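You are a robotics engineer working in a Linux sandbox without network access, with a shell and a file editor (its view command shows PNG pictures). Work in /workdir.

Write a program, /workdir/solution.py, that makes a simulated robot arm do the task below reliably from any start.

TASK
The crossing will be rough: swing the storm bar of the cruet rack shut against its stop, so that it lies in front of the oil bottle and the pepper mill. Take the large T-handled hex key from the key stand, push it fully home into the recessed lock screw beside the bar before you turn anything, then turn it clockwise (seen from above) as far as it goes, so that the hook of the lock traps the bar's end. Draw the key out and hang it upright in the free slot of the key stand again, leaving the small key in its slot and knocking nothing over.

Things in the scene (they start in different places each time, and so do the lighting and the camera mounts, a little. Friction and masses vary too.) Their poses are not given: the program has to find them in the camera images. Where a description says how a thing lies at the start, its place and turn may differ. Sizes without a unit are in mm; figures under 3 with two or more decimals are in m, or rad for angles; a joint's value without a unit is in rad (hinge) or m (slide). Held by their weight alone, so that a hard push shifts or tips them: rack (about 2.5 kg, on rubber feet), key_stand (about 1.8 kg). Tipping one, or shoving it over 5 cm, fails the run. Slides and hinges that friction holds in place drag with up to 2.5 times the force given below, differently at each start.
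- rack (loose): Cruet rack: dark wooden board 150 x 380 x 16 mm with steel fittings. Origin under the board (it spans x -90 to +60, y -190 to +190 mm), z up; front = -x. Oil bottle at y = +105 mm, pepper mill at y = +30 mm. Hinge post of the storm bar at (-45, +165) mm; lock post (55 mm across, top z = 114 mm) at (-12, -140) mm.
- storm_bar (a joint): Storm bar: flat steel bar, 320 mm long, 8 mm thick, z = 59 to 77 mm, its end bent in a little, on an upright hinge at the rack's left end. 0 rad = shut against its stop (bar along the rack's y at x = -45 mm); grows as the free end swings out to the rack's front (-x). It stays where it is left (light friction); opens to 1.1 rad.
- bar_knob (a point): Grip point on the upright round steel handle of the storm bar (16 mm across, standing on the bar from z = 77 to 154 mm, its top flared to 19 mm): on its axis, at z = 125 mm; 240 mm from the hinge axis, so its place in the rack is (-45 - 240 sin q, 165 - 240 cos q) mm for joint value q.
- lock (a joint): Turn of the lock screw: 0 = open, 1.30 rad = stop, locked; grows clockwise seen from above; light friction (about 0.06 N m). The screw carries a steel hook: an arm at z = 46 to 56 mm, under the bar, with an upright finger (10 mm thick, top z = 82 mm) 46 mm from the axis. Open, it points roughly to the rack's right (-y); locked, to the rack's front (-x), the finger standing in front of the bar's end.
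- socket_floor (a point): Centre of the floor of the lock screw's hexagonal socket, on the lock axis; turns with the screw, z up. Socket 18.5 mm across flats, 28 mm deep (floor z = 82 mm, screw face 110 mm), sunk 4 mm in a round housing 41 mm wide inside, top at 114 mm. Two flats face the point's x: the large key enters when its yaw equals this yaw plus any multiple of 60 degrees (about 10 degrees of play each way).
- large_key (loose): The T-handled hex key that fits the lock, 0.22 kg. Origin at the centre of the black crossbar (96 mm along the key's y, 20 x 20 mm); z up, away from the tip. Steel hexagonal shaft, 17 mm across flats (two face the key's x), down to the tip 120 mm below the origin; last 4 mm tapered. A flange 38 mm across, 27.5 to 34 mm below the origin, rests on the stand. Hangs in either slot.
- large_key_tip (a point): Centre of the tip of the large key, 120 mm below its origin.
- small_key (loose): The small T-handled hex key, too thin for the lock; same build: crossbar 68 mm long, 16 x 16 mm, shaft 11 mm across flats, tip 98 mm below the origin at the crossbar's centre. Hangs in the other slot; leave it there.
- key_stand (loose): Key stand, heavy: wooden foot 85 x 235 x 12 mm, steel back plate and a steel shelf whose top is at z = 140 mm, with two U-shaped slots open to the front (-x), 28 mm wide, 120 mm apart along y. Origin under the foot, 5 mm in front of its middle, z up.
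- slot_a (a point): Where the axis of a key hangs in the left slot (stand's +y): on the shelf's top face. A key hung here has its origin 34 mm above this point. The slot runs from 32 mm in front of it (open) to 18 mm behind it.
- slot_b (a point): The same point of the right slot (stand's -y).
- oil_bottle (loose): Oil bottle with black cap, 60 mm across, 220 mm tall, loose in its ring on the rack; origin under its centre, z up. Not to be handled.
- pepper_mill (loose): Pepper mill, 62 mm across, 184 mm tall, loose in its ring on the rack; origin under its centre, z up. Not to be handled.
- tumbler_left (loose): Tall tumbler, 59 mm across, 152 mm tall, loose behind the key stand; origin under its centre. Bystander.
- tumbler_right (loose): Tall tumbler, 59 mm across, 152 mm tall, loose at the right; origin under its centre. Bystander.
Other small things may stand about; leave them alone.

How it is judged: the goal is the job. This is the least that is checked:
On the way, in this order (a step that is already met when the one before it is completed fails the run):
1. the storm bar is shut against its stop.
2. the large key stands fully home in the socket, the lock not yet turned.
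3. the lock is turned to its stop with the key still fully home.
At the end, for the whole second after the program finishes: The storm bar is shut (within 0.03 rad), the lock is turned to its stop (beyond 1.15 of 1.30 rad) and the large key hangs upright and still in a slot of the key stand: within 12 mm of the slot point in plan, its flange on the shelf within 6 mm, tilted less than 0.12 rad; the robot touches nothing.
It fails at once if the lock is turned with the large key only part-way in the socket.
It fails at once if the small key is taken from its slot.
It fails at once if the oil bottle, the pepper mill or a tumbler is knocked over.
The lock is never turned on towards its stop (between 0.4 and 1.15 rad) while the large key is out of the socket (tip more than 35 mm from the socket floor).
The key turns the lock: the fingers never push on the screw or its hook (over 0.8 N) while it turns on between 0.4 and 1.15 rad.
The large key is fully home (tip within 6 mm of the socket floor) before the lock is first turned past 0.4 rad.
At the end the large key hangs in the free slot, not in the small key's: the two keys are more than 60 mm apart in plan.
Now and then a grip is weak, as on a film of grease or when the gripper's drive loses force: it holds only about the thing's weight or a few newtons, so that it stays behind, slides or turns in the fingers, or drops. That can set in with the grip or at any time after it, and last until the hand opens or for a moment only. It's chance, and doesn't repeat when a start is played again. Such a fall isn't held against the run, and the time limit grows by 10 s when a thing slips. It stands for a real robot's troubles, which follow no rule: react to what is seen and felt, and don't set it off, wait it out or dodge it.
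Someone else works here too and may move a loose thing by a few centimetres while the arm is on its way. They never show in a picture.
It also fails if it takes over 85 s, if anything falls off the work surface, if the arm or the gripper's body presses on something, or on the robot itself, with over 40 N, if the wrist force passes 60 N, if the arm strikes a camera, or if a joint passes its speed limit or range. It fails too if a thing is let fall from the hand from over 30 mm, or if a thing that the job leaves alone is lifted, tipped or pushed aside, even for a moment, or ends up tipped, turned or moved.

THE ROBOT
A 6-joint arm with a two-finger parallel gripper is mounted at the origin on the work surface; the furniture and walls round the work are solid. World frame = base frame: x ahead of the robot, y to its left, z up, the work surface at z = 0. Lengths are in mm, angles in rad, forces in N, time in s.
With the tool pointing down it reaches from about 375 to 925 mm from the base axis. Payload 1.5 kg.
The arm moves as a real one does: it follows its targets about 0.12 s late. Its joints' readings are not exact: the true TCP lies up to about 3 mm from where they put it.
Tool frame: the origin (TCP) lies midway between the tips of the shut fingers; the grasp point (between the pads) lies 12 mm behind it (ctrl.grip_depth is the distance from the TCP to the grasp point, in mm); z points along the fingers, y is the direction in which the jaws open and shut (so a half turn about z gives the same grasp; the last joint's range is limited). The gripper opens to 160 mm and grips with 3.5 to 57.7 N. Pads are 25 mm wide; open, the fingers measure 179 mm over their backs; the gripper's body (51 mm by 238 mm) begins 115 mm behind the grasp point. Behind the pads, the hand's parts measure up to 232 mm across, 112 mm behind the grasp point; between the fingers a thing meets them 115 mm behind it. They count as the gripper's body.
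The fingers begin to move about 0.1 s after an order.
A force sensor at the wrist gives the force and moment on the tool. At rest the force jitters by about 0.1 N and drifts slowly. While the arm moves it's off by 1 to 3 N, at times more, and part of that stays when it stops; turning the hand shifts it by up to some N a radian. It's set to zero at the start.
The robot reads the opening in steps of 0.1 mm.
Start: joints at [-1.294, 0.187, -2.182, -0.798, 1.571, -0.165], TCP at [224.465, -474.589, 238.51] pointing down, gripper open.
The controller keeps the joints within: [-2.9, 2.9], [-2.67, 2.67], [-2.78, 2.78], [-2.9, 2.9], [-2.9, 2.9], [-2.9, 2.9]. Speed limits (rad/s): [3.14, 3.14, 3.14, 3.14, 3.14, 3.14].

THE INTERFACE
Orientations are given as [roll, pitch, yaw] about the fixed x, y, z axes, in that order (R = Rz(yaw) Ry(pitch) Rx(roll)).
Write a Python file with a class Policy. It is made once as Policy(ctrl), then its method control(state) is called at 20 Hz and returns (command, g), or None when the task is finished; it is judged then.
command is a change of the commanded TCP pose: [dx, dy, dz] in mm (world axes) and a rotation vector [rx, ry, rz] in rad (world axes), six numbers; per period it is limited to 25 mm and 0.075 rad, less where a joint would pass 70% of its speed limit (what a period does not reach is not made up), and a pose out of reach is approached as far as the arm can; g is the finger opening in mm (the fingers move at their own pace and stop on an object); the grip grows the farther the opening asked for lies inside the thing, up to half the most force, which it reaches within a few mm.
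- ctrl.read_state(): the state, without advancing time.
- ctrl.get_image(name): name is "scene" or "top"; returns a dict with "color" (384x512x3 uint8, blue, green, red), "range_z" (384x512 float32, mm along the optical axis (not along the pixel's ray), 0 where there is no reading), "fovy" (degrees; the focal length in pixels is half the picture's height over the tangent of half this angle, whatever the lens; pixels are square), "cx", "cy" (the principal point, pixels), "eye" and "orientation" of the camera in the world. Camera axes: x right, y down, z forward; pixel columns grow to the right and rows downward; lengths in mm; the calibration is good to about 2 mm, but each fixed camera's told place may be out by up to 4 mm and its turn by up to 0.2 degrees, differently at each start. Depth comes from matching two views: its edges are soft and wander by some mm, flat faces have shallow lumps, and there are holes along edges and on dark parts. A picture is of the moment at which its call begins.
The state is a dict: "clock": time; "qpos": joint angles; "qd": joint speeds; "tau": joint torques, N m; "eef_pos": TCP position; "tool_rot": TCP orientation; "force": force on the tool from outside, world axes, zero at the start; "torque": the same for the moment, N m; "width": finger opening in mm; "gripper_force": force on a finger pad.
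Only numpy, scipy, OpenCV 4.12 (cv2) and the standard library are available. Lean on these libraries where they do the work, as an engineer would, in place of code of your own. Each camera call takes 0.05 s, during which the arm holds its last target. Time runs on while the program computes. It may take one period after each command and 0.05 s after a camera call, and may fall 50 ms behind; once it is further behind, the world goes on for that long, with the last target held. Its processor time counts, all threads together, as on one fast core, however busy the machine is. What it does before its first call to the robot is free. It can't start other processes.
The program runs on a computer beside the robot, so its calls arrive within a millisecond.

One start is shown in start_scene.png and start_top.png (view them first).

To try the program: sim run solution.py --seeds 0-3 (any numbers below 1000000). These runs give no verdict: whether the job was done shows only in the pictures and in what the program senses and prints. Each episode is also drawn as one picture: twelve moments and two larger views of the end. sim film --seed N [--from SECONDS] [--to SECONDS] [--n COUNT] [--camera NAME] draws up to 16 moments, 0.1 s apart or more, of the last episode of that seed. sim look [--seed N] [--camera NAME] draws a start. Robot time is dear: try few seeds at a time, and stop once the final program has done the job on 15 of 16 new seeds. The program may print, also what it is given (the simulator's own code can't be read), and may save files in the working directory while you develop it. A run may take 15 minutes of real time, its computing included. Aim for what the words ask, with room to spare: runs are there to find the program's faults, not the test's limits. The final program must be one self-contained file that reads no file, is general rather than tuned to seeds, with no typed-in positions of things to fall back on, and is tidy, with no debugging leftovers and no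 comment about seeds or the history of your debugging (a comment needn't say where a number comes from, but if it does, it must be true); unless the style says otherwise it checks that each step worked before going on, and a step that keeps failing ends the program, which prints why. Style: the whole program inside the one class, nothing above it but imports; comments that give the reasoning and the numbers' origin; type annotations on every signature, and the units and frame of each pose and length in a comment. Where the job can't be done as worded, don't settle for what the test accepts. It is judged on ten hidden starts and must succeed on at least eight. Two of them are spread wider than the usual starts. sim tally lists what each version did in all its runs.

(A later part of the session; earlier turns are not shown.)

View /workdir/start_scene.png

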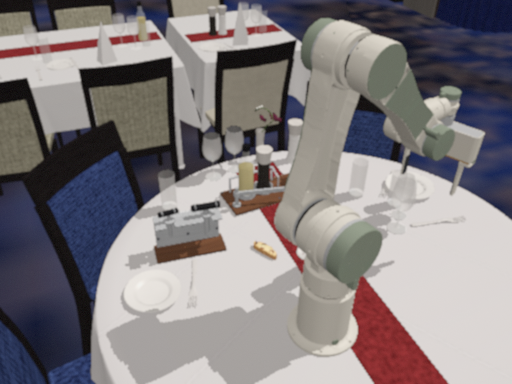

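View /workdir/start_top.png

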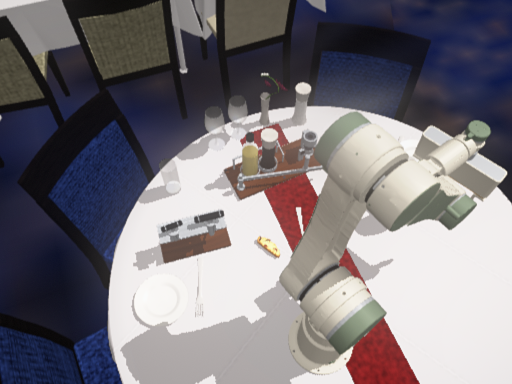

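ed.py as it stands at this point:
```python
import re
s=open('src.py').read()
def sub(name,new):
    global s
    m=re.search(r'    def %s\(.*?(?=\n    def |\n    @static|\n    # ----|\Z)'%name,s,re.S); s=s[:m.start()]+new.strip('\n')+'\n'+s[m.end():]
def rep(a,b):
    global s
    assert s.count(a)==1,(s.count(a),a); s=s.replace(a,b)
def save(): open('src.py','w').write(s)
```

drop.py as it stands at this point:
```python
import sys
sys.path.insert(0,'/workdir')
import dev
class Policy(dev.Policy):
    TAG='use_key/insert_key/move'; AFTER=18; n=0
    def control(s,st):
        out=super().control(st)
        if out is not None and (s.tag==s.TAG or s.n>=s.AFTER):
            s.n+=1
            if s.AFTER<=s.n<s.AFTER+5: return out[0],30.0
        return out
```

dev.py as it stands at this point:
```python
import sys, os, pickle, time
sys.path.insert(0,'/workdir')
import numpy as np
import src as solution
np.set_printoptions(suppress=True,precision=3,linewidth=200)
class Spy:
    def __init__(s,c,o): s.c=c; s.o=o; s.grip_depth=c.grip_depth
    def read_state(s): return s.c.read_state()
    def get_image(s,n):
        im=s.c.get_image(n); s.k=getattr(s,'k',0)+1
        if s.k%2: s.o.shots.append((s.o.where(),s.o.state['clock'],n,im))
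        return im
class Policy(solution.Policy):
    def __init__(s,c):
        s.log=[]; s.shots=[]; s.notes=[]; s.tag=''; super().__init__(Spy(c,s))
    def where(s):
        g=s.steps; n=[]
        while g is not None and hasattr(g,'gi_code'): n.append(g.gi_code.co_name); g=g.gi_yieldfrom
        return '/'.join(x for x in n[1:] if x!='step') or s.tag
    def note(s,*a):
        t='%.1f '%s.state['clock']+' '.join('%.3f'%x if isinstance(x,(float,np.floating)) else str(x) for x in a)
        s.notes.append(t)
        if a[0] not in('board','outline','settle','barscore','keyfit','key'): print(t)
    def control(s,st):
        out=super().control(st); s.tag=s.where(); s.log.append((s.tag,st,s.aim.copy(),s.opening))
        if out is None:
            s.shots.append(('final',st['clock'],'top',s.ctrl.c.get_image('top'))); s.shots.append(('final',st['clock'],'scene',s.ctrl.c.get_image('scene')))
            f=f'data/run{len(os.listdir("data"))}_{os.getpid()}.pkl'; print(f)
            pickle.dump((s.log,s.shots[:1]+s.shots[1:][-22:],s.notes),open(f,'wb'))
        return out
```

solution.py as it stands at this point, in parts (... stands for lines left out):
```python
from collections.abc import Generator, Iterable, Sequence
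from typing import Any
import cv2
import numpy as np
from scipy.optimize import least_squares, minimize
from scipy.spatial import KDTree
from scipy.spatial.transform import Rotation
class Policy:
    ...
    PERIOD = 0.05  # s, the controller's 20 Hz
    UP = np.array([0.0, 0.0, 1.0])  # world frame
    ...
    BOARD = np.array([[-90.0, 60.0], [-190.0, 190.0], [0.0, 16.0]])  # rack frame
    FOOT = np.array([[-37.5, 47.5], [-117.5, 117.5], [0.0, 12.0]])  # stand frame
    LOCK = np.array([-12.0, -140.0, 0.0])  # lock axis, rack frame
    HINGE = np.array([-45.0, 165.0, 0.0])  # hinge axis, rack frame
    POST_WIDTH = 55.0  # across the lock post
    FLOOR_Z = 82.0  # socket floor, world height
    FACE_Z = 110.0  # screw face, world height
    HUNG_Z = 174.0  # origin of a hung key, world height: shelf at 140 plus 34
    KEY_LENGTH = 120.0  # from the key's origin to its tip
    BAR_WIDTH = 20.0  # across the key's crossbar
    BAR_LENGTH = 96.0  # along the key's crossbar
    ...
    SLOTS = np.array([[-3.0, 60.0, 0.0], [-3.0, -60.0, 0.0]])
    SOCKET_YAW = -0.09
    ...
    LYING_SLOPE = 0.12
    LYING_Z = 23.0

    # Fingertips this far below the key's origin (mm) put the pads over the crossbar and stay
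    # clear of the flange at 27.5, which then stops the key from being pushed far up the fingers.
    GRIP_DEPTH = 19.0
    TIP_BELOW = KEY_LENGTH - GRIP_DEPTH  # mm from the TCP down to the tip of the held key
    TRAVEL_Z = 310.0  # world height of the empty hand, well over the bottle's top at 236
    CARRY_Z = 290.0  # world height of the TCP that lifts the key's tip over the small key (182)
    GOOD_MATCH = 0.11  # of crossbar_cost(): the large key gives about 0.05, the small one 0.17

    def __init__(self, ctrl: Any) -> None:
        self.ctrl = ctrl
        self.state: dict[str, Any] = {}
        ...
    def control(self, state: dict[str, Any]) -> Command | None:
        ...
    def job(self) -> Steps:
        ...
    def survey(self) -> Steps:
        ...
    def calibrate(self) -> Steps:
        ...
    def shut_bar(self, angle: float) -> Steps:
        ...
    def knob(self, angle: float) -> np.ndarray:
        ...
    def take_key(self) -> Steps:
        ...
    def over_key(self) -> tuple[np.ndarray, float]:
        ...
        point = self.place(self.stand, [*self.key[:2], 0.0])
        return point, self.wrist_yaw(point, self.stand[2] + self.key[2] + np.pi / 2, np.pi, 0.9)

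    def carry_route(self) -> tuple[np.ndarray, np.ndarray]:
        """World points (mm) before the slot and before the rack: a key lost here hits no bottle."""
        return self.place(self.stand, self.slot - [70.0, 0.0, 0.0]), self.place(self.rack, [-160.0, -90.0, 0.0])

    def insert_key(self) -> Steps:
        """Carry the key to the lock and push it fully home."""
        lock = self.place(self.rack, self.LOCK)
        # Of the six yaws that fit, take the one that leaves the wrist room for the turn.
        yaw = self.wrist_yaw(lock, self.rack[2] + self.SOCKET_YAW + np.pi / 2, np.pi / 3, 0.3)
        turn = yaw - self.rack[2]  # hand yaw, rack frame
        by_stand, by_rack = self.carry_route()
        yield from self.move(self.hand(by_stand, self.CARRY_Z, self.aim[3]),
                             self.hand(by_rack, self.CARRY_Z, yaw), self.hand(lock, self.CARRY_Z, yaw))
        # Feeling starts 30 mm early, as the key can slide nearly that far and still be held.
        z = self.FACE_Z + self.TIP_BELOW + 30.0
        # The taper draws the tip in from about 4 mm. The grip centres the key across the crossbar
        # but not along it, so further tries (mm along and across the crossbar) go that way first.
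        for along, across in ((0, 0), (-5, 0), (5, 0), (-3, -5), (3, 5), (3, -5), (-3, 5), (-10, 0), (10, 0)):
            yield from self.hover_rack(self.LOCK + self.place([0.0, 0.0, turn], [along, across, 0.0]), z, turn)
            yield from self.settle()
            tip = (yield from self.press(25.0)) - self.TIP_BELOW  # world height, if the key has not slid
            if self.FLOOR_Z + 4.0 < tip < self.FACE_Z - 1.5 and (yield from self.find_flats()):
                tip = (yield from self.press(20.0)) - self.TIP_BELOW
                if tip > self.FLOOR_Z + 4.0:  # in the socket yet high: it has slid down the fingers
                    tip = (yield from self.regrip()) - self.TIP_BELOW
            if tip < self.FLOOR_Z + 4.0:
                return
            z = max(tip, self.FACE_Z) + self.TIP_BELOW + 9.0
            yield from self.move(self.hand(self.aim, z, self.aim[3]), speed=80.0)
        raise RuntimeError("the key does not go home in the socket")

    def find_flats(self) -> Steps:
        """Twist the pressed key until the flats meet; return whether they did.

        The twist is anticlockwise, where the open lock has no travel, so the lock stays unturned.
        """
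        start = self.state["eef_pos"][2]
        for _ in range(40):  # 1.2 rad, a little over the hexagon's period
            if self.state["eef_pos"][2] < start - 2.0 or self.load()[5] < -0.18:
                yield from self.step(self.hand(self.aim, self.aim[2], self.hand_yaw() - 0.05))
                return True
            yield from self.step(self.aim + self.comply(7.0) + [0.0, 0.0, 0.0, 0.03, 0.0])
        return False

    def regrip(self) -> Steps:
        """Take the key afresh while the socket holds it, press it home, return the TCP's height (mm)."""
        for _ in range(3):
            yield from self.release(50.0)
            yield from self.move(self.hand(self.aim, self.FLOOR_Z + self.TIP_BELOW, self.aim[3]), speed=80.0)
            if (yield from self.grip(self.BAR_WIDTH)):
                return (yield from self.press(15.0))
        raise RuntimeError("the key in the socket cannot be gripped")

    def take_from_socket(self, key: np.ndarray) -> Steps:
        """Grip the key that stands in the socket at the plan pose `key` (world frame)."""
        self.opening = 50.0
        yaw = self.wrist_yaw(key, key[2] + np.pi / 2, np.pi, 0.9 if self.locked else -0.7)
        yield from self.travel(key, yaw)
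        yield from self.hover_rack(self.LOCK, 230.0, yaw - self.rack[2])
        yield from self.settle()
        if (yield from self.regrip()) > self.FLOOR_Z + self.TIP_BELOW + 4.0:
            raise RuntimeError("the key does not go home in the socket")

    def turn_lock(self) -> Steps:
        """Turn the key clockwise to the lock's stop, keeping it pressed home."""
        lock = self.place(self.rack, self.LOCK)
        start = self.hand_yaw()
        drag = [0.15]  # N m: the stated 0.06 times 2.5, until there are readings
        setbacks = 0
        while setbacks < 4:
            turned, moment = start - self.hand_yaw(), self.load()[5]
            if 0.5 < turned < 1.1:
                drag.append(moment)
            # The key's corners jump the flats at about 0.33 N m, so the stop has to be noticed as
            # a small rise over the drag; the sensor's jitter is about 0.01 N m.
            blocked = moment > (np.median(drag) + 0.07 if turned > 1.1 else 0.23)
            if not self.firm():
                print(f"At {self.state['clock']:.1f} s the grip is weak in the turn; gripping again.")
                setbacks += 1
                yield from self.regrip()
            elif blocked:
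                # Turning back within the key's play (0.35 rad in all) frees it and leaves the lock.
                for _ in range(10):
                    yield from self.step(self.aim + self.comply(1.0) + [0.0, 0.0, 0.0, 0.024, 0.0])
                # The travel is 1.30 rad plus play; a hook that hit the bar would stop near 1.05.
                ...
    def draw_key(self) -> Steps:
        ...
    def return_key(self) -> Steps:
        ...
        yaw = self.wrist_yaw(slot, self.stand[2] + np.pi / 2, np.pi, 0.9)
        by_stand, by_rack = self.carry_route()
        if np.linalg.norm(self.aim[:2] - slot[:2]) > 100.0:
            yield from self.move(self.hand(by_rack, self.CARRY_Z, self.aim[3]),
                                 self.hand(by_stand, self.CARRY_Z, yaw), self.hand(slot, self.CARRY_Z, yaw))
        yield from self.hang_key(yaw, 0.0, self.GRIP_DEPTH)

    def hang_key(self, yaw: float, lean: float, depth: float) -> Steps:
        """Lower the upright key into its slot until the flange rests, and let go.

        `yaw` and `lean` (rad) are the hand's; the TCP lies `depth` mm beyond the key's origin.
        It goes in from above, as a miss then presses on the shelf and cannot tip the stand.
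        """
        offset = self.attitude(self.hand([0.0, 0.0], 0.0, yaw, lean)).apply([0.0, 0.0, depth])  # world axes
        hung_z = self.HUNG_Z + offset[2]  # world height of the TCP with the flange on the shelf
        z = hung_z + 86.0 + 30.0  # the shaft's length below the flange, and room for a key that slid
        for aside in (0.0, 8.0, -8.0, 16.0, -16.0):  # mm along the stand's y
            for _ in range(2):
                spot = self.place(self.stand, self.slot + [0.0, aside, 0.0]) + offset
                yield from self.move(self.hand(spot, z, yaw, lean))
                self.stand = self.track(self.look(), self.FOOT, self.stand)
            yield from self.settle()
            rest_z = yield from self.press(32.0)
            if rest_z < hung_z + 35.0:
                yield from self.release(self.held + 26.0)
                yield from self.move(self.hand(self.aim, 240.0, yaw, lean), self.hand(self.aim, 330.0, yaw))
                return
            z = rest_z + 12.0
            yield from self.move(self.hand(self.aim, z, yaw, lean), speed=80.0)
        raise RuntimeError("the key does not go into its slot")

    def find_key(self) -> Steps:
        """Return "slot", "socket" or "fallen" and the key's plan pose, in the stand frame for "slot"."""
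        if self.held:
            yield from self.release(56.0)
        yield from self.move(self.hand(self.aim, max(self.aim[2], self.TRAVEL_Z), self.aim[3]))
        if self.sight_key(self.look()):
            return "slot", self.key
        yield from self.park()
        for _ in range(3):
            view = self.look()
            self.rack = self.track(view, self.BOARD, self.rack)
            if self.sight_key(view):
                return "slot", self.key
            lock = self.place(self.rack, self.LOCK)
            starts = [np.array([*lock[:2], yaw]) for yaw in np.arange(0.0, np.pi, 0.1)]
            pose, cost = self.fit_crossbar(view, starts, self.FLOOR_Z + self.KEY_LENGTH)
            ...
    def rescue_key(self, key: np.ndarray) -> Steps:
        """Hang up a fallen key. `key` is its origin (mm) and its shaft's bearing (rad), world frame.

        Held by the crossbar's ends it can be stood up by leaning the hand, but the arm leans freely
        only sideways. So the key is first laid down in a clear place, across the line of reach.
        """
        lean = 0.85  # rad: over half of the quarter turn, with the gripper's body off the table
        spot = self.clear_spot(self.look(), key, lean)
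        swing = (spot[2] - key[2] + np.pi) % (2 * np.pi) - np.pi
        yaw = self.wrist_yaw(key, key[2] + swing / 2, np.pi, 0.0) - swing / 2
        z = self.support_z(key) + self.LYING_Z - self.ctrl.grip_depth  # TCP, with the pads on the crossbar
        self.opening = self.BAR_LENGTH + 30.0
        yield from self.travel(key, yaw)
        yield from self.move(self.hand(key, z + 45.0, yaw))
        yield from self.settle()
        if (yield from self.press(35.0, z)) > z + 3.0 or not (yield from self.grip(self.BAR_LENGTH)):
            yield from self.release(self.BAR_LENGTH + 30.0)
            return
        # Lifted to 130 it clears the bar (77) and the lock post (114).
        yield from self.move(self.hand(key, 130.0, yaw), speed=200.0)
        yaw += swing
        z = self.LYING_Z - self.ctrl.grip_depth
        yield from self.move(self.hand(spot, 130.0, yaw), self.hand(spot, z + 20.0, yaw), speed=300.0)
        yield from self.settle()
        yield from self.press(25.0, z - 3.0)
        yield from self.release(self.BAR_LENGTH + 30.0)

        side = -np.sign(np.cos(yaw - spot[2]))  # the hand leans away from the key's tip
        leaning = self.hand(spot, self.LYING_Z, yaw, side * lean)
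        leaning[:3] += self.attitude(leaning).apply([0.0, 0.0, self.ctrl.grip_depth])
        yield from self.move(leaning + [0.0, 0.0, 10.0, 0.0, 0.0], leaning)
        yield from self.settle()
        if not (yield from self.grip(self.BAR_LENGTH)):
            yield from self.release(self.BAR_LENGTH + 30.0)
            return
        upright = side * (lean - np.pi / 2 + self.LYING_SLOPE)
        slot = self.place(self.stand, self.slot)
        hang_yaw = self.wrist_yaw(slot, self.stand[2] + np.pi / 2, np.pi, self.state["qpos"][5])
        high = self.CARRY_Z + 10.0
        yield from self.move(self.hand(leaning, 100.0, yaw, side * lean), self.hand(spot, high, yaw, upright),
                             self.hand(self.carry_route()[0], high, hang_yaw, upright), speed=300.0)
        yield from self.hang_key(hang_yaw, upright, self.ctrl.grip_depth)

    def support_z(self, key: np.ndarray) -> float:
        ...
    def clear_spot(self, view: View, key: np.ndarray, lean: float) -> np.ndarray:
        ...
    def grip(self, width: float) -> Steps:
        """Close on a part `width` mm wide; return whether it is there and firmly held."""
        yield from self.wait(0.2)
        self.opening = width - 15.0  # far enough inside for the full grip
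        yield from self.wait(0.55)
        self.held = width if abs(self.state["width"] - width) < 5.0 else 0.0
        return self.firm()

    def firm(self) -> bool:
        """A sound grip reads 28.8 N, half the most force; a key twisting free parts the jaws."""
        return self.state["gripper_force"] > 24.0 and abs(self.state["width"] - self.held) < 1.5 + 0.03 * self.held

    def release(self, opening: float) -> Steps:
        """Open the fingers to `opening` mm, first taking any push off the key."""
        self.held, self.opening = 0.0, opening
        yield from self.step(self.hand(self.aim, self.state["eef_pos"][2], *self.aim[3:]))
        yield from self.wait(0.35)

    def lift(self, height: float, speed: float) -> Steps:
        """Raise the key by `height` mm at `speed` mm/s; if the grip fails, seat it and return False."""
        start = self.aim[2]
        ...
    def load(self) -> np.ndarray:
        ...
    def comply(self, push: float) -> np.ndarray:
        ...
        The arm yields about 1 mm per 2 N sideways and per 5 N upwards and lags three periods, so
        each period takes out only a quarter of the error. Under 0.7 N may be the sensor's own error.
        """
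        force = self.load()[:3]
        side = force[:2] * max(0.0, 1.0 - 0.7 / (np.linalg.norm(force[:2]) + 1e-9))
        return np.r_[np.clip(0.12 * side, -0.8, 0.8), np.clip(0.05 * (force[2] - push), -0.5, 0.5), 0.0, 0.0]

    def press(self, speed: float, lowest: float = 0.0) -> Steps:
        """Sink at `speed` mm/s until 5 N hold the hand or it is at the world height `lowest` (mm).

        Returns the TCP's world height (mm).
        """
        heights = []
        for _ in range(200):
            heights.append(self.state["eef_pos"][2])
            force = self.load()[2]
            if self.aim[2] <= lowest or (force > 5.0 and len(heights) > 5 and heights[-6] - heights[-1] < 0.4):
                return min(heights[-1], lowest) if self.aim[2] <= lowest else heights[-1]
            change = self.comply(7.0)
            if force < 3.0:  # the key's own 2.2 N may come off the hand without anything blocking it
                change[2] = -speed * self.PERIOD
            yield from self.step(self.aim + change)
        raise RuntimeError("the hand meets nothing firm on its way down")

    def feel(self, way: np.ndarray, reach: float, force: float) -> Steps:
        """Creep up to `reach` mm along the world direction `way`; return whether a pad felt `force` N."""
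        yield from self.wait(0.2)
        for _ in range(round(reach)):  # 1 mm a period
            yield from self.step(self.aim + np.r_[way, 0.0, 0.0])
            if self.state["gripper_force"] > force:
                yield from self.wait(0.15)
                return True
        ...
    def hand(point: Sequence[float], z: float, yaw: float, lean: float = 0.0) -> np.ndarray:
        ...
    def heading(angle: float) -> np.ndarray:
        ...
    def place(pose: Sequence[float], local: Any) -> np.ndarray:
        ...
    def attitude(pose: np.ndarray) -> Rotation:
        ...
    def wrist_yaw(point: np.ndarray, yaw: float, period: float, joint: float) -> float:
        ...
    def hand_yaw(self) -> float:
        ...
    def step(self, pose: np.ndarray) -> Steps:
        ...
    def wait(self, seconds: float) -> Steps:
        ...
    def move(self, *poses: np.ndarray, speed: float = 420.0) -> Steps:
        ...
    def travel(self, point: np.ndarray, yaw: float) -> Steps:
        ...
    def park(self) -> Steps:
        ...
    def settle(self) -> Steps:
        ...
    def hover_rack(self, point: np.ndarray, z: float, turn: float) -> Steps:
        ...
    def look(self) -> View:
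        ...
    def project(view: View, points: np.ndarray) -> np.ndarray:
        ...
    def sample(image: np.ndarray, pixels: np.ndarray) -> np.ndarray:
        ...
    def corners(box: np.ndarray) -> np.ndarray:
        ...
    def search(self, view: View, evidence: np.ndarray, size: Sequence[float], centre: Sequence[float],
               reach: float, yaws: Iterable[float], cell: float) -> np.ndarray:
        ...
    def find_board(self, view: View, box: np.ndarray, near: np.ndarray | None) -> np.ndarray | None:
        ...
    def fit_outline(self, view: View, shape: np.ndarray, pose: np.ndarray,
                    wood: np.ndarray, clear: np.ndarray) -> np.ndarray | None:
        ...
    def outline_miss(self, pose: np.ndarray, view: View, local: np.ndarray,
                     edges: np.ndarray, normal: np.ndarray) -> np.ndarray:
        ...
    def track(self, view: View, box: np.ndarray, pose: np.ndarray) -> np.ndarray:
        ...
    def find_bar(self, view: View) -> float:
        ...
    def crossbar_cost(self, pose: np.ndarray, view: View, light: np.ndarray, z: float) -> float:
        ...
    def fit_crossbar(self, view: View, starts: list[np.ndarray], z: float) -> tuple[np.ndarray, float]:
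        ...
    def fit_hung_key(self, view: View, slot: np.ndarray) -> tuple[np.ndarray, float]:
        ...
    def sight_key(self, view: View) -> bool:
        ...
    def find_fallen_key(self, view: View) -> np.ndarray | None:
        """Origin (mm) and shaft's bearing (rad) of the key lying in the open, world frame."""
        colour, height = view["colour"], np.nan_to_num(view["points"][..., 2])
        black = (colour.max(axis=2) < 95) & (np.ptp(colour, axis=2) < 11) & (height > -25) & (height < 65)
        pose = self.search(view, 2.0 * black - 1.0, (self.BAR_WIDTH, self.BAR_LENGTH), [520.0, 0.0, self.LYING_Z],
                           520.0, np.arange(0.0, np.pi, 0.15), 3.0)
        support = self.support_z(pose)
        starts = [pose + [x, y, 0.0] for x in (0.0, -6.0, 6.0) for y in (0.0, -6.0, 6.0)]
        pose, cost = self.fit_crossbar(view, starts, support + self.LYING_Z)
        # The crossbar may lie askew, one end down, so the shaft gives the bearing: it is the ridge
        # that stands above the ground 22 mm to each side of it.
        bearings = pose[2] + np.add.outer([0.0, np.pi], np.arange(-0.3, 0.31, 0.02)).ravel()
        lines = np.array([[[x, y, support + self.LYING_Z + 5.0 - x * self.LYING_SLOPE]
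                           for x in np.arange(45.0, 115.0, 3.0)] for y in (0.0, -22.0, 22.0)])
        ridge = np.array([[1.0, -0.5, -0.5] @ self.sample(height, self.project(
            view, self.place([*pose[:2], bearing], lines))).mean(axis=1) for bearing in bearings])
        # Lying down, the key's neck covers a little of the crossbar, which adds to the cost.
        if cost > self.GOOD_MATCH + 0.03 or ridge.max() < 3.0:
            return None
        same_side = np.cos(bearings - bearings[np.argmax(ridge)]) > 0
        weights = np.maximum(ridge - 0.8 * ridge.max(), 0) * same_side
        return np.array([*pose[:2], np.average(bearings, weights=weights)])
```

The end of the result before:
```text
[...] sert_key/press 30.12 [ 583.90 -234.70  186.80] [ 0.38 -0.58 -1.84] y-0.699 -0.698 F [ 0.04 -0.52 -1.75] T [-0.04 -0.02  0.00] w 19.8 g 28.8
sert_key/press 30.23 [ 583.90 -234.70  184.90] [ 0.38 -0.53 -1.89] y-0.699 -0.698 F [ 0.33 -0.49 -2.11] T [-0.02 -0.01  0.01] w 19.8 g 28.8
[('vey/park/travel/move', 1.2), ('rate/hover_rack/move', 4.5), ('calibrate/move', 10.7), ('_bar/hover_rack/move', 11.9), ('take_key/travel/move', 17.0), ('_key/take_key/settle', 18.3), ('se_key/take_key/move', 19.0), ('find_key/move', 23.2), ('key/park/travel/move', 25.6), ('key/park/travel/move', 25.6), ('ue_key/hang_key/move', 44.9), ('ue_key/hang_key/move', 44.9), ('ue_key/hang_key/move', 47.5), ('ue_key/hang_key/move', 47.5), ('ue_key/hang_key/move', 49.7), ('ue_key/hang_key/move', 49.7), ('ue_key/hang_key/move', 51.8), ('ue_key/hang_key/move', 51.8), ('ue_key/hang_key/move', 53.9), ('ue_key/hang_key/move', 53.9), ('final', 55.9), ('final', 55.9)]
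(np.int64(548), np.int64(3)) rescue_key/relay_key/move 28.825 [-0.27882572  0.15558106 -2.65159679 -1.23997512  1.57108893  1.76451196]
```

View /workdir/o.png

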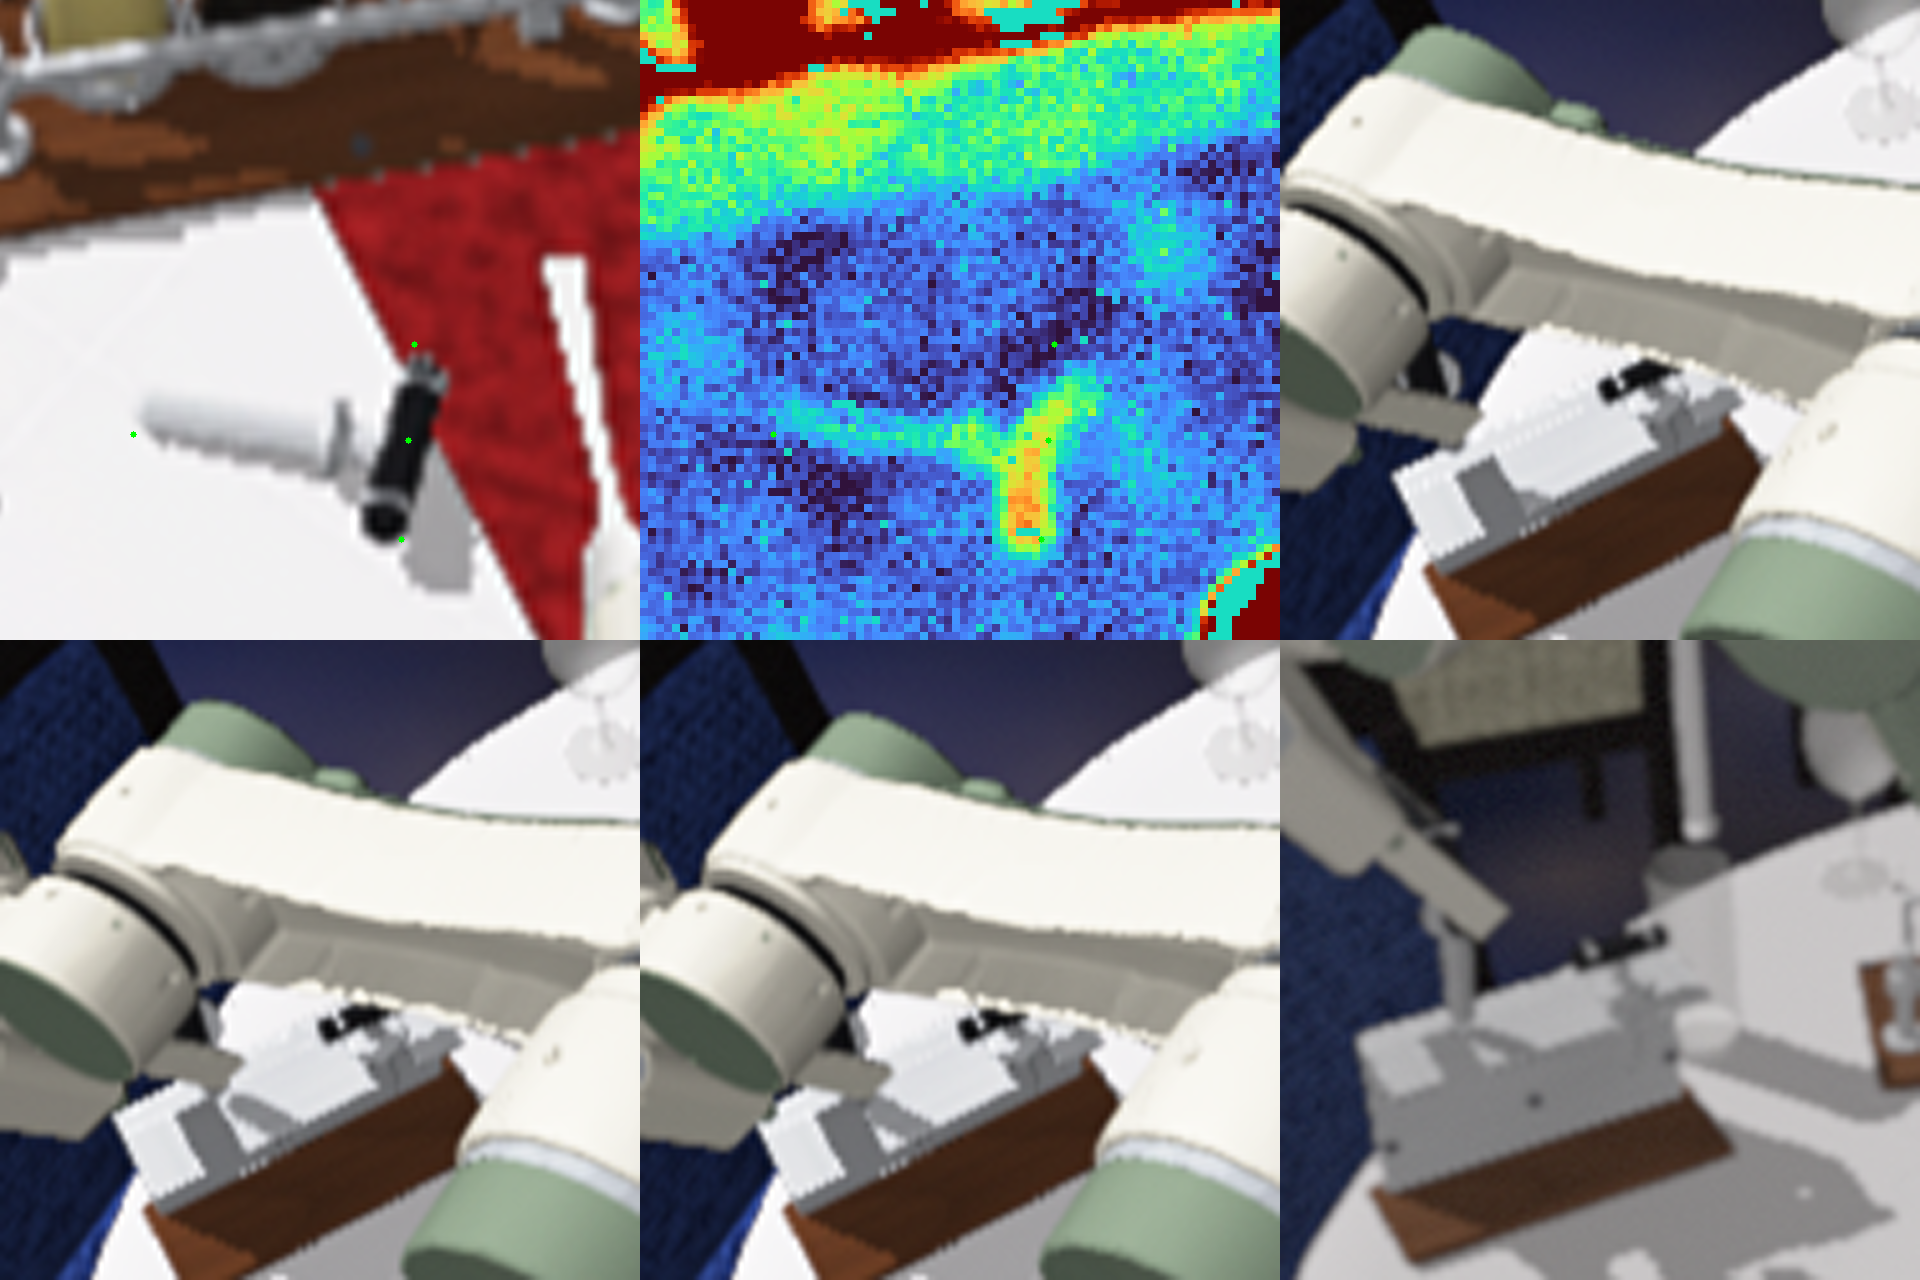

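```bash
cd /workdir; python3 - <<'E'
from ed import *
sub('hang_key','''
    def hang_key(self, yaw: float, lean: float, depth: float) -> Steps:
        """Lower the upright key into its slot until the flange rests, and let go.

        `yaw` and `lean` (rad) are the hand's; the TCP lies `depth` mm beyond the key's origin.
        It goes in from above, as a miss then presses on the shelf and cannot tip the stand.
        """
        offset = self.attitude(self.hand([0.0, 0.0], 0.0, yaw, lean)).apply([0.0, 0.0, depth])  # mm, world axes
        hung_z = self.HUNG_Z + offset[2]  # world height of the TCP with the flange on the shelf
        z = hung_z + 86.0 + self.SLIDE  # the shaft reaches 86 mm below the flange
        # The slot runs from -32 to +18 mm along the stand's x, so the tip enters 8 mm to the front.
        for x, y in ((-8, 0), (-8, 8), (-8, -8), (-18, 0), (-14, 15), (-14, -15)):  # mm from the slot, stand frame
            for _ in range(2):
                stand = self.stand
                yield from self.move(self.hand(self.place(stand, self.slot + [x, y, 0.0]) + offset, z, yaw, lean))
                self.stand = self.track(self.look(), self.FOOT, stand)
                if self.stand is stand:
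                    break
            yield from self.settle()
            rest_z = yield from self.press(32.0, hung_z + self.SLIDE)
            self.note("entered", x, y, rest_z - hung_z)
            if rest_z <= hung_z + self.SLIDE:
                break
            z = rest_z + 12.0
            yield from self.move(self.hand(self.aim, z, yaw, lean), speed=80.0)
        else:
            raise RuntimeError("the key does not go into its slot")
        yield from self.move(self.aim - np.r_[x * self.heading(self.stand[2]), 0.0, 0.0], speed=40.0)
        # The key can be pushed 8.5 mm up the fingers; further down than that it is not over the shelf.
        if (yield from self.press(30.0, hung_z - 20.0)) < hung_z - 17.0:
            raise RuntimeError("the key's flange does not meet the shelf")
        self.note("hung", self.state["eef_pos"][2] - hung_z)
        yield from self.release(self.held + 26.0)
        yield from self.move(self.hand(self.aim, 240.0, yaw, lean), self.hand(self.aim, 330.0, yaw))
''')
rep('''    TRAVEL_Z = 310.0''','''    SLIDE = 32.0  # mm: the key is out of the fingers before it has slid this far down them
    TRAVEL_Z = 310.0''')
rep('''        # Feeling starts 30 mm early, as the key can slide nearly that far and still be held.
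        z = self.FACE_Z + self.TIP_BELOW + 30.0
''','''        z = self.FACE_Z + self.TIP_BELOW + self.SLIDE  # world height of the TCP from which it feels its way
''')
sub('press','''
    def press(self, speed: float, lowest: float = 0.0) -> Steps:
        """Sink at `speed` mm/s, giving way sideways, until 5 N hold the hand.

        Returns the TCP's world height (mm), or the height `lowest` if it gets there unhindered.
        """
        heights = []
        for _ in range(200):
            heights.append(self.state["eef_pos"][2])
            force = self.load()[2]
            if force > 5.0 and len(heights) > 5 and heights[-6] - heights[-1] < 0.4:
                return heights[-1]
            if self.aim[2] <= lowest and force < 3.0:
                return lowest
            change = self.comply(7.0)
            if force < 3.0:  # the key's own 2.2 N may come off the hand without anything blocking it
                change[2] = -speed * self.PERIOD
            yield from self.step(self.aim + change)
        raise RuntimeError("the hand meets nothing firm on its way down")
''')
rep('''        # The gripper's body is long, so there is a choice: by the crossbar's ends, or across one
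        # arm of it beside the flange. Each is [mm along the crossbar, rad from the shaft, mm held].
        grips = [(0.0, 0.0, self.BAR_LENGTH), (36.0, np.pi / 2, self.BAR_WIDTH), (-36.0, np.pi / 2, self.BAR_WIDTH)]
''','''        # A grip across an arm of the crossbar, beside the flange, also squares the key to the hand.
        # The grip by its ends is for when only that leaves room for the gripper's long body.
        # Each is: mm along the crossbar, hand yaw from the shaft, mm held, mm of room that suffice.
        grips = [(36.0, np.pi / 2, self.BAR_WIDTH, 15.0), (-36.0, np.pi / 2, self.BAR_WIDTH, 15.0),
                 (0.0, 0.0, self.BAR_LENGTH, 3.0)]
''')
rep("for along, turn, _ in grips]","for along, turn, _, _ in grips]")
rep("min(self.room(things, pose, grip[2] + 26.0), 20.0) for pose, grip in zip(poses, grips)]","min(self.room(things, pose, width + 26.0), enough) for pose, (_, _, width, enough) in zip(poses, grips)]")
rep("pick, (along, _, width) =","pick, (along, _, width, _) =")
rep("yield from self.move(self.hand(pick, pick[2] + 45.0, yaw))","yield from self.move(self.hand(pick, pick[2] + 45.0, yaw), speed=300.0)")
rep("low + 20.0, yaw + swing), speed=350.0)","low + 20.0, yaw + swing), speed=300.0)")
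rep('''        # The crossbar may lie askew, one end down, so the shaft gives the bearing: it is the ridge
        # that stands above the ground 22 mm to each side of it.
''','''        # The shaft is the ridge that stands above the ground 22 mm to each side of it.
''')
rep('''        same_side = np.cos(bearings - bearings[np.argmax(ridge)]) > 0
        weights = np.maximum(ridge - 0.8 * ridge.max(), 0) * same_side
        return np.array([*pose[:2], np.average(bearings, weights=weights)])
''','''        # The depth bends the ridge, and a crossbar with one end down looks askew, each by up to
        # about 0.15 rad, so the bearing is the mean of the two.
        bearing = bearings[np.argmax(ridge)]
        square = pose[2] + np.pi * np.round((bearing - pose[2]) / np.pi)
        return np.array([*pose[:2], (bearing + square) / 2])
''')
sub('firm','''
    def firm(self) -> bool:
        """Whether the grip is sound: that reads 26 to 29 N on a pad, a failing one has read under 18.

        A key that twists in the fingers also parts the jaws.
        """
        return self.state["gripper_force"] > 22.0 and abs(self.state["width"] - self.held) < 3.0
''')
save()
E
cat > drop2.py <<'E'
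import sys
sys.path.insert(0,'/workdir')
import drop
class Policy(drop.Policy):
    TAG='use_key/return_key/move'; AFTER=20
E
sim run drop.py --seeds 11-12; sim run drop2.py --seeds 13-14
```

```text
seed 11: ran (80.43 s, 0.43 s of it while the program computed)
  peaks (forces smoothed over 0.04 s; joint_speed as a share of its limit): {'wrist_N': 17.1, 'joint_speed': 0.53}
  printed:
    1.2 survey [613.745 -84.551  -0.189] [546.99  352.677   0.175] [0.063 0.208]
    10.7 shift [5.036 2.962 0.   ]
    14.7 bar 0.432 True -0.533
    19.9 grip 19.888 28.773
    At 22.6 s the key left the fingers; looking for it.
    25.6 socketfit [ 599.949 -256.969    0.394] 0.452
    25.6 fallen [388.339 -21.493   0.904] 0.094 15.844 15.844 4.464
    25.6 room 90.275
    25.6 rescue [388.339 -21.493   1.004] [398.249  97.458   1.811] [ 5.574 15.     3.   ]
    32.0 grip 20.679 27.839
    42.2 grip 96.841 28.850
    50.3 entered -8 0 32.000
    52.0 hung 1.306
    58.2 grip 20.001 28.342
    65.6 pressed 0 0 80.630
    65.6 home 80.630 [1.203 0.339]
    68.1 turned 1.477 0.091 -0.057
    76.0 entered -8 0 32.000
    77.8 hung -1.527
    Done at 78.9 s: bar shut, lock turned, key hung.
    data/run20_2602.pkl
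seed 12: stopped at 95.01 s: out of time (95.01 s, 0.38 s of it while the program computed)
  peaks (forces smoothed over 0.04 s; joint_speed as a share of its limit): {'wrist_N': 15.96, 'joint_speed': 0.6}
  printed:
    1.2 survey [ 621.092 -110.595   -0.132] [458.951 259.188  -0.032] [0.038 0.165]
    10.3 shift [0.172 0.699 0.   ]
    14.6 bar 0.550 True 0.598
    19.7 grip 19.888 28.618
    At 22.4 s the key left the fingers; looking for it.
    25.2 socketfit [ 590.946 -247.099    0.   ] 0.461
    25.2 fallen [ 405.772 -113.609    1.417] 0.058 16.328 16.328 1.245
    25.2 room 17.077
    25.2 rescue [ 405.772 -113.609    1.427] [404.763  65.32    1.731] [-17.674  15.     -6.247]
    31.4 grip 19.888 28.850
    41.7 grip 96.841 28.818
    49.6 entered -8 0 32.000
    51.3 hung 1.704
    57.7 grip 19.888 28.629
    63.9 pressed 0 0 108.722
    65.9 pressed -5 0 108.664
    67.8 pressed 5 0 112.617
    70.0 pressed 0 0 108.751
    75.7 pressed -3 -5 108.636
    81.1 pressed 3 5 112.619
    83.2 pressed 3 -5 112.660
    85.4 pressed -3 5 108.700
    92.1 pressed -10 0 80.936
    92.1 home 80.936 [-9.101  0.097]
    94.7 turned 1.488 0.110 -0.068
seed 11 drawn, picture: /workdir/pics/film_24_11.png
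seed 12 drawn, picture: /workdir/pics/film_24_12.png
2 run
seed 13: stopped at 105.01 s: out of time (105.01 s, 0.68 s of it while the program computed)
  peaks (forces smoothed over 0.04 s; joint_speed as a share of its limit): {'wrist_N': 16.15, 'joint_speed': 0.65}
  printed:
    1.2 survey [673.152 -67.717  -0.096] [518.866 327.928  -0.056] [0.155 0.031]
    10.3 shift [-4.581  2.425  0.   ]
    14.7 bar 0.558 True -0.597
    19.5 grip 19.888 28.727
    26.8 pressed 0 0 80.733
    26.8 home 80.733 [ 0.769 -0.598]
    29.4 turned 1.489 0.115 -0.070
    At 32.8 s the key left the fingers; looking for it.
    36.5 socketfit [ 718.29  -227.748    0.843] 0.140
    36.5 fallen [386.146 228.639   2.026] 0.022 17.820 2.324 17.820
    36.5 room 37.878
    36.5 rescue [386.146 228.639   5.197] [347.375 217.786  -1.011] [15. 15.  3.]
    43.8 grip 19.888 24.278
    53.6 grip 81.021 0.203
    At 53.6 s the grip does not hold; gripping again.
    54.9 grip 81.021 0.145
    At 54.9 s the grip does not hold; gripping again.
    56.2 grip 81.021 0.098
    At 56.2 s the grip does not hold; gripping again.
    57.5 grip 81.021 0.014
    At 57.5 s the grip does not hold; gripping again.
    62.2 socketfit [ 718.143 -227.691    0.843] 0.141
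    62.2 fallen [362.979 208.903   1.771] 0.028 16.846 4.317 16.846
    62.2 room 38.405
    62.2 rescue [362.979 208.903   4.913] [408.689  32.765  -1.491] [15. 15.  3.]
    69.3 grip 20.792 28.126
    79.5 grip 96.841 28.831
    85.9 entered -8 0 88.805
    87.9 entered -8 8 88.852
    89.9 entered -8 -8 88.139
    91.9 entered -18 0 88.787
    93.9 entered -14 15 88.858
    97.4 entered -14 -15 32.000
    99.1 hung 4.303
seed 14: ran (64.53 s, 0.48 s of it while the program computed)
  peaks (forces smoothed over 0.04 s; joint_speed as a share of its limit): {'wrist_N': 13.84, 'joint_speed': 0.62}
  printed:
    1.2 survey [ 633.497 -131.461    0.136] [529.391 287.996   0.008] [0.146 0.03 ]
    10.2 shift [ 0.868 -4.469  0.   ]
    13.7 bar 0.279 True 1.310
    18.6 grip 19.888 28.781
    26.1 pressed 0 0 80.716
    26.1 home 80.716 [ 0.462 -1.082]
    28.6 turned 1.477 0.136 -0.058
    At 32.0 s the key left the fingers; looking for it.
    35.4 socketfit [ 641.522 -276.261    0.   ] 0.461
    35.4 fallen [392.164 120.814   2.053] 0.016 16.470 1.079 16.470
    35.4 room 45.659
    35.4 rescue [392.164 120.814   5.225] [347.375 217.786  -1.011] [15. 15.  3.]
    42.3 grip 20.792 28.303
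    52.2 grip 96.841 28.821
    59.8 entered -8 0 32.000
    61.5 hung 1.138
    Done at 63.0 s: bar shut, lock turned, key hung.
    data/run21_2644.pkl
seed 13 drawn, picture: /workdir/pics/film_26_13.png
seed 14 drawn, picture: /workdir/pics/film_26_14.png
2 run
```

```bash
cd /workdir; python3 - <<'E'
from ed import *
sub('insert_key','''
    def insert_key(self) -> Steps:
        """Carry the key to the lock and push it fully home."""
        lock = self.place(self.rack, self.LOCK)  # world point
        # Of the six yaws that fit, take the one that leaves the wrist room for the turn.
        yaw = self.wrist_yaw(lock, self.rack[2] + self.SOCKET_YAW + np.pi / 2, np.pi / 3, 0.3)
        turn = yaw - self.rack[2]  # hand yaw, rack frame
        by_stand, by_rack = self.carry_route()
        yield from self.move(self.hand(by_stand, self.CARRY_Z, self.aim[3]),
                             self.hand(by_rack, self.CARRY_Z, yaw), self.hand(lock, self.CARRY_Z, yaw))
        z = self.FACE_Z + self.TIP_BELOW + self.SLIDE  # world height of the TCP from which it feels its way
        for _ in range(3):
            yield from self.hover_rack(self.LOCK, z, turn)
            yield from self.settle()
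            if (yield from self.seat_key()):
                self.note("home", self.place([0, 0, -self.aim[3]], self.state["eef_pos"] - self.place(self.rack, self.LOCK))[:2])
                return
            yield from self.move(self.hand(self.aim, z, self.aim[3]), speed=100.0)
        raise RuntimeError("the key does not go home in the socket")

    def seat_key(self) -> Steps:
        """From above the lock, feel for the socket; return whether the key is fully home."""
        rack = self.rack
        lock = self.place(rack, self.LOCK)  # world point
        home = self.FLOOR_Z + self.TIP_BELOW + 4.0  # world height of the TCP under which the key is home
        z = yield from self.press(25.0)
        self.note("pressed", z - self.TIP_BELOW)
        # The taper draws the tip in from about 4 mm. The grip centres the key across the crossbar
        # but not along it, so the sweep (mm along and across the crossbar) goes that way first.
        sweep = [(-11, 0), (11, 0), (9, 5), (-9, 5), (-9, -5), (9, -5)]
        # With the taper in, the tip is 4 mm under the face; heights are good to about 2 mm.
        caught = z < self.FACE_Z + self.TIP_BELOW - 3.0
        barred = np.full(3, np.inf)  # world point at which the last leg of the sweep was held up
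        twists = 2  # as many as the wrist has room for
        while z > home:
            if caught and twists:
                caught, twists = False, twists - 1
                if (yield from self.find_flats()):
                    z = yield from self.press(20.0)
                    self.note("twisted in", z - self.TIP_BELOW)
                    if z > home:  # in the socket and yet high: it has slid down the fingers
                        z = yield from self.regrip()
                    return z <= home
            self.rack = self.track(self.look(), self.BOARD, rack)
            if not sweep or self.rack is not rack:
                return False
            outcome = yield from self.slide(self.place([*lock[:2], self.aim[3]], [*sweep.pop(0), 0.0]))
            if outcome == "dropped":
                z, before = (yield from self.press(20.0)), z
                caught = z < self.FACE_Z + self.TIP_BELOW - 3.0 or before < self.FACE_Z + self.TIP_BELOW + 2.0
            elif outcome == "barred":
                # The housing's walls leave the tip 22 mm; held up twice within 10, it is in the socket.
                caught = np.linalg.norm(self.state["eef_pos"] - barred) < 10.0
                barred = self.state["eef_pos"]
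            self.note("slid", outcome, z - self.TIP_BELOW, caught, self.place([0, 0, -self.aim[3]], self.state["eef_pos"] - lock)[:2])
        return True

    def slide(self, goal: np.ndarray) -> Steps:
        """Draw the lightly pressed key towards the world point `goal` (mm) for the TCP.

        Returns "dropped" if its tip sinks, "barred" if it is held up, and otherwise "clear".
        """
        level = self.state["eef_pos"][2]
        for _ in range(60):
            rest = (goal - self.state["eef_pos"])[:2]
            way = rest / (np.linalg.norm(rest) + 1e-9)
            outcome = ("dropped" if self.state["eef_pos"][2] < level - 1.2 else
                       "barred" if self.load()[:2] @ way < -5.0 else
                       "clear" if np.linalg.norm(rest) < 2.0 else None)
            if outcome:
                # The aim runs ahead of the hand and is taken back, so that the tip stays where it is.
                yield from self.step(self.hand(self.state["eef_pos"], *self.aim[2:]))
                return outcome
            yield from self.step(self.aim + np.r_[0.7 * way, self.comply(5.0)[2:]])
        return "barred"
''')
rep("while self.aim[3] < start_yaw + 1.25:  # a little over the hexagon's period","while self.aim[3] < start_yaw + np.pi / 3:  # the hexagon's period")
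rep("[(36.0, np.pi / 2, self.BAR_WIDTH, 15.0), (-36.0,","[(41.0, np.pi / 2, self.BAR_WIDTH, 15.0), (-41.0,")
rep('''        yield from self.release(width + 26.0)
        return True
''','''        yield from self.release(width + 14.0)  # any wider and a finger might push the flange
        return True
''')
rep('''        self.opening = self.BAR_LENGTH + 30.0
        yield from self.move(self.hand(self.aim, 70.0, self.aim[3]), self.hand(spot, 70.0, yaw),
                             self.hand(leaning, 45.0, *leaning[3:]), speed=200.0)
''','''        yield from self.move(self.hand(self.aim, 65.0, self.aim[3]), speed=200.0)  # clear of the crossbar
        self.opening = self.BAR_LENGTH + 30.0
        yield from self.move(self.hand(leaning, 65.0, *leaning[3:]), self.hand(leaning, 45.0, *leaning[3:]), speed=200.0)
''')
save()
E
python3 - <<'E'
s=open('dev.py').read()
s=s.replace("        if out is None:","        if out is None or (st['clock']>84 and not getattr(s,'d',0)):\n            s.d=1")
open('dev.py','w').write(s)
E
cat > t3.py <<'E'
import sys
sys.path.insert(0,'/workdir')
import dev, numpy as np
class Policy(dev.Policy):
    "key gripped off-centre along the crossbar"
    OFF=9.
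    def over_key(s):
        p,y=super().over_key(); return p+s.OFF*s.heading(y),y
E
cat > t4.py <<'E'
import sys
sys.path.insert(0,'/workdir')
import t3, numpy as np
class Policy(t3.Policy):
    "off-centre the other way, and slid 12 mm down the fingers"
    OFF=-7.; done=False
    def grip(s,w):
        if not s.done: s.done=True; yield from s.move(s.aim+[0,0,12,0,0])
        return (yield from super().grip(w))
E
sim run t3.py --seeds 15; sim run t4.py --seeds 16; sim run drop.py --seeds 12
```

```text
seed 15: ran (49.48 s, 0.23 s of it while the program computed)
  peaks (forces smoothed over 0.04 s; joint_speed as a share of its limit): {'wrist_N': 15.12, 'joint_speed': 0.38}
  printed:
    1.2 survey [ 634.756 -108.156   -0.184] [579.188 252.032   0.233] [0.04  0.142]
    10.2 shift [ 0.983 -2.787  0.   ]
    14.3 bar 0.502 True -0.306
    19.3 grip 19.888 28.767
    25.4 pressed 108.534
    26.4 slid clear 108.534 False [-10.268  -0.02 ]
    28.7 slid dropped 104.153 True [ 7.882 -0.553]
    30.5 twisted in 80.790
    30.5 home [6.993 0.32 ]
    33.3 turned 1.553 0.157 -0.075
    39.9 entered -8 0 79.725
    41.7 entered -8 8 84.645
    45.0 entered -8 -8 32.000
    46.8 hung -1.009
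    Done at 48.0 s: bar shut, lock turned, key hung.
    data/run22_2705.pkl
seed 15 drawn, picture: /workdir/pics/film_27_15.png
1 run
seed 16: ran (48.18 s, 0.23 s of it while the program computed)
  peaks (forces smoothed over 0.04 s; joint_speed as a share of its limit): {'wrist_N': 16.71, 'joint_speed': 0.54}
  printed:
    1.2 survey [645.01    8.578  -0.056] [439.893 377.204   0.281] [0.172 0.05 ]
    10.7 shift [-0.255  5.127  0.   ]
    14.6 bar 0.384 True -0.219
    19.6 grip 19.888 28.607
    24.9 pressed 121.079
    27.5 slid dropped 93.167 True [-7.951 -0.568]
    28.5 twisted in 93.221
    29.9 grip 19.888 28.596
    30.1 home [-11.248  -0.709]
    34.2 turned 1.810 0.115 -0.046
    40.4 entered -8 0 82.894
    43.7 entered -8 8 32.000
    45.5 hung -1.871
    Done at 46.7 s: bar shut, lock turned, key hung.
    data/run23_2724.pkl
seed 16 drawn, picture: /workdir/pics/film_28_16.png
1 run
seed 12: stopped at 85.00 s: out of time (85.0 s, 0.37 s of it while the program computed)
  peaks (forces smoothed over 0.04 s; joint_speed as a share of its limit): {'wrist_N': 19.94, 'joint_speed': 0.6}
  printed:
    1.2 survey [ 621.092 -110.595   -0.132] [458.951 259.188  -0.032] [0.038 0.165]
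    10.3 shift [0.172 0.699 0.   ]
    14.6 bar 0.550 True 0.600
    19.7 grip 19.888 28.614
    At 22.4 s the key left the fingers; looking for it.
    25.2 socketfit [ 590.947 -247.1      0.   ] 0.461
    25.2 fallen [ 409.1   -113.62     1.465] 0.062 16.736 16.736 2.159
    25.2 room 22.415
    25.2 rescue [ 409.1   -113.62     1.495] [404.763  65.32    1.731] [-11.427  15.     -0.876]
    31.4 grip 21.018 28.849
    41.5 grip 96.954 28.850
    49.4 entered -8 0 32.000
    51.2 hung -0.926
    57.6 grip 19.888 28.655
    63.8 pressed 108.720
    64.6 slid clear 108.720 False [-12.532  -0.342]
    66.2 slid clear 108.720 False [10.203 -0.232]
    67.9 slid dropped 89.291 True [ 5.346 -0.432]
    68.6 twisted in 88.601
    70.0 grip 19.888 28.643
    70.2 home [5.238 0.955]
    73.8 turned 1.685 0.115 -0.071
    80.4 entered -8 0 79.069
    82.3 entered -8 8 83.734
    data/run24_2744.pkl
seed 12 drawn, picture: /workdir/pics/film_29_12.png
1 run
```

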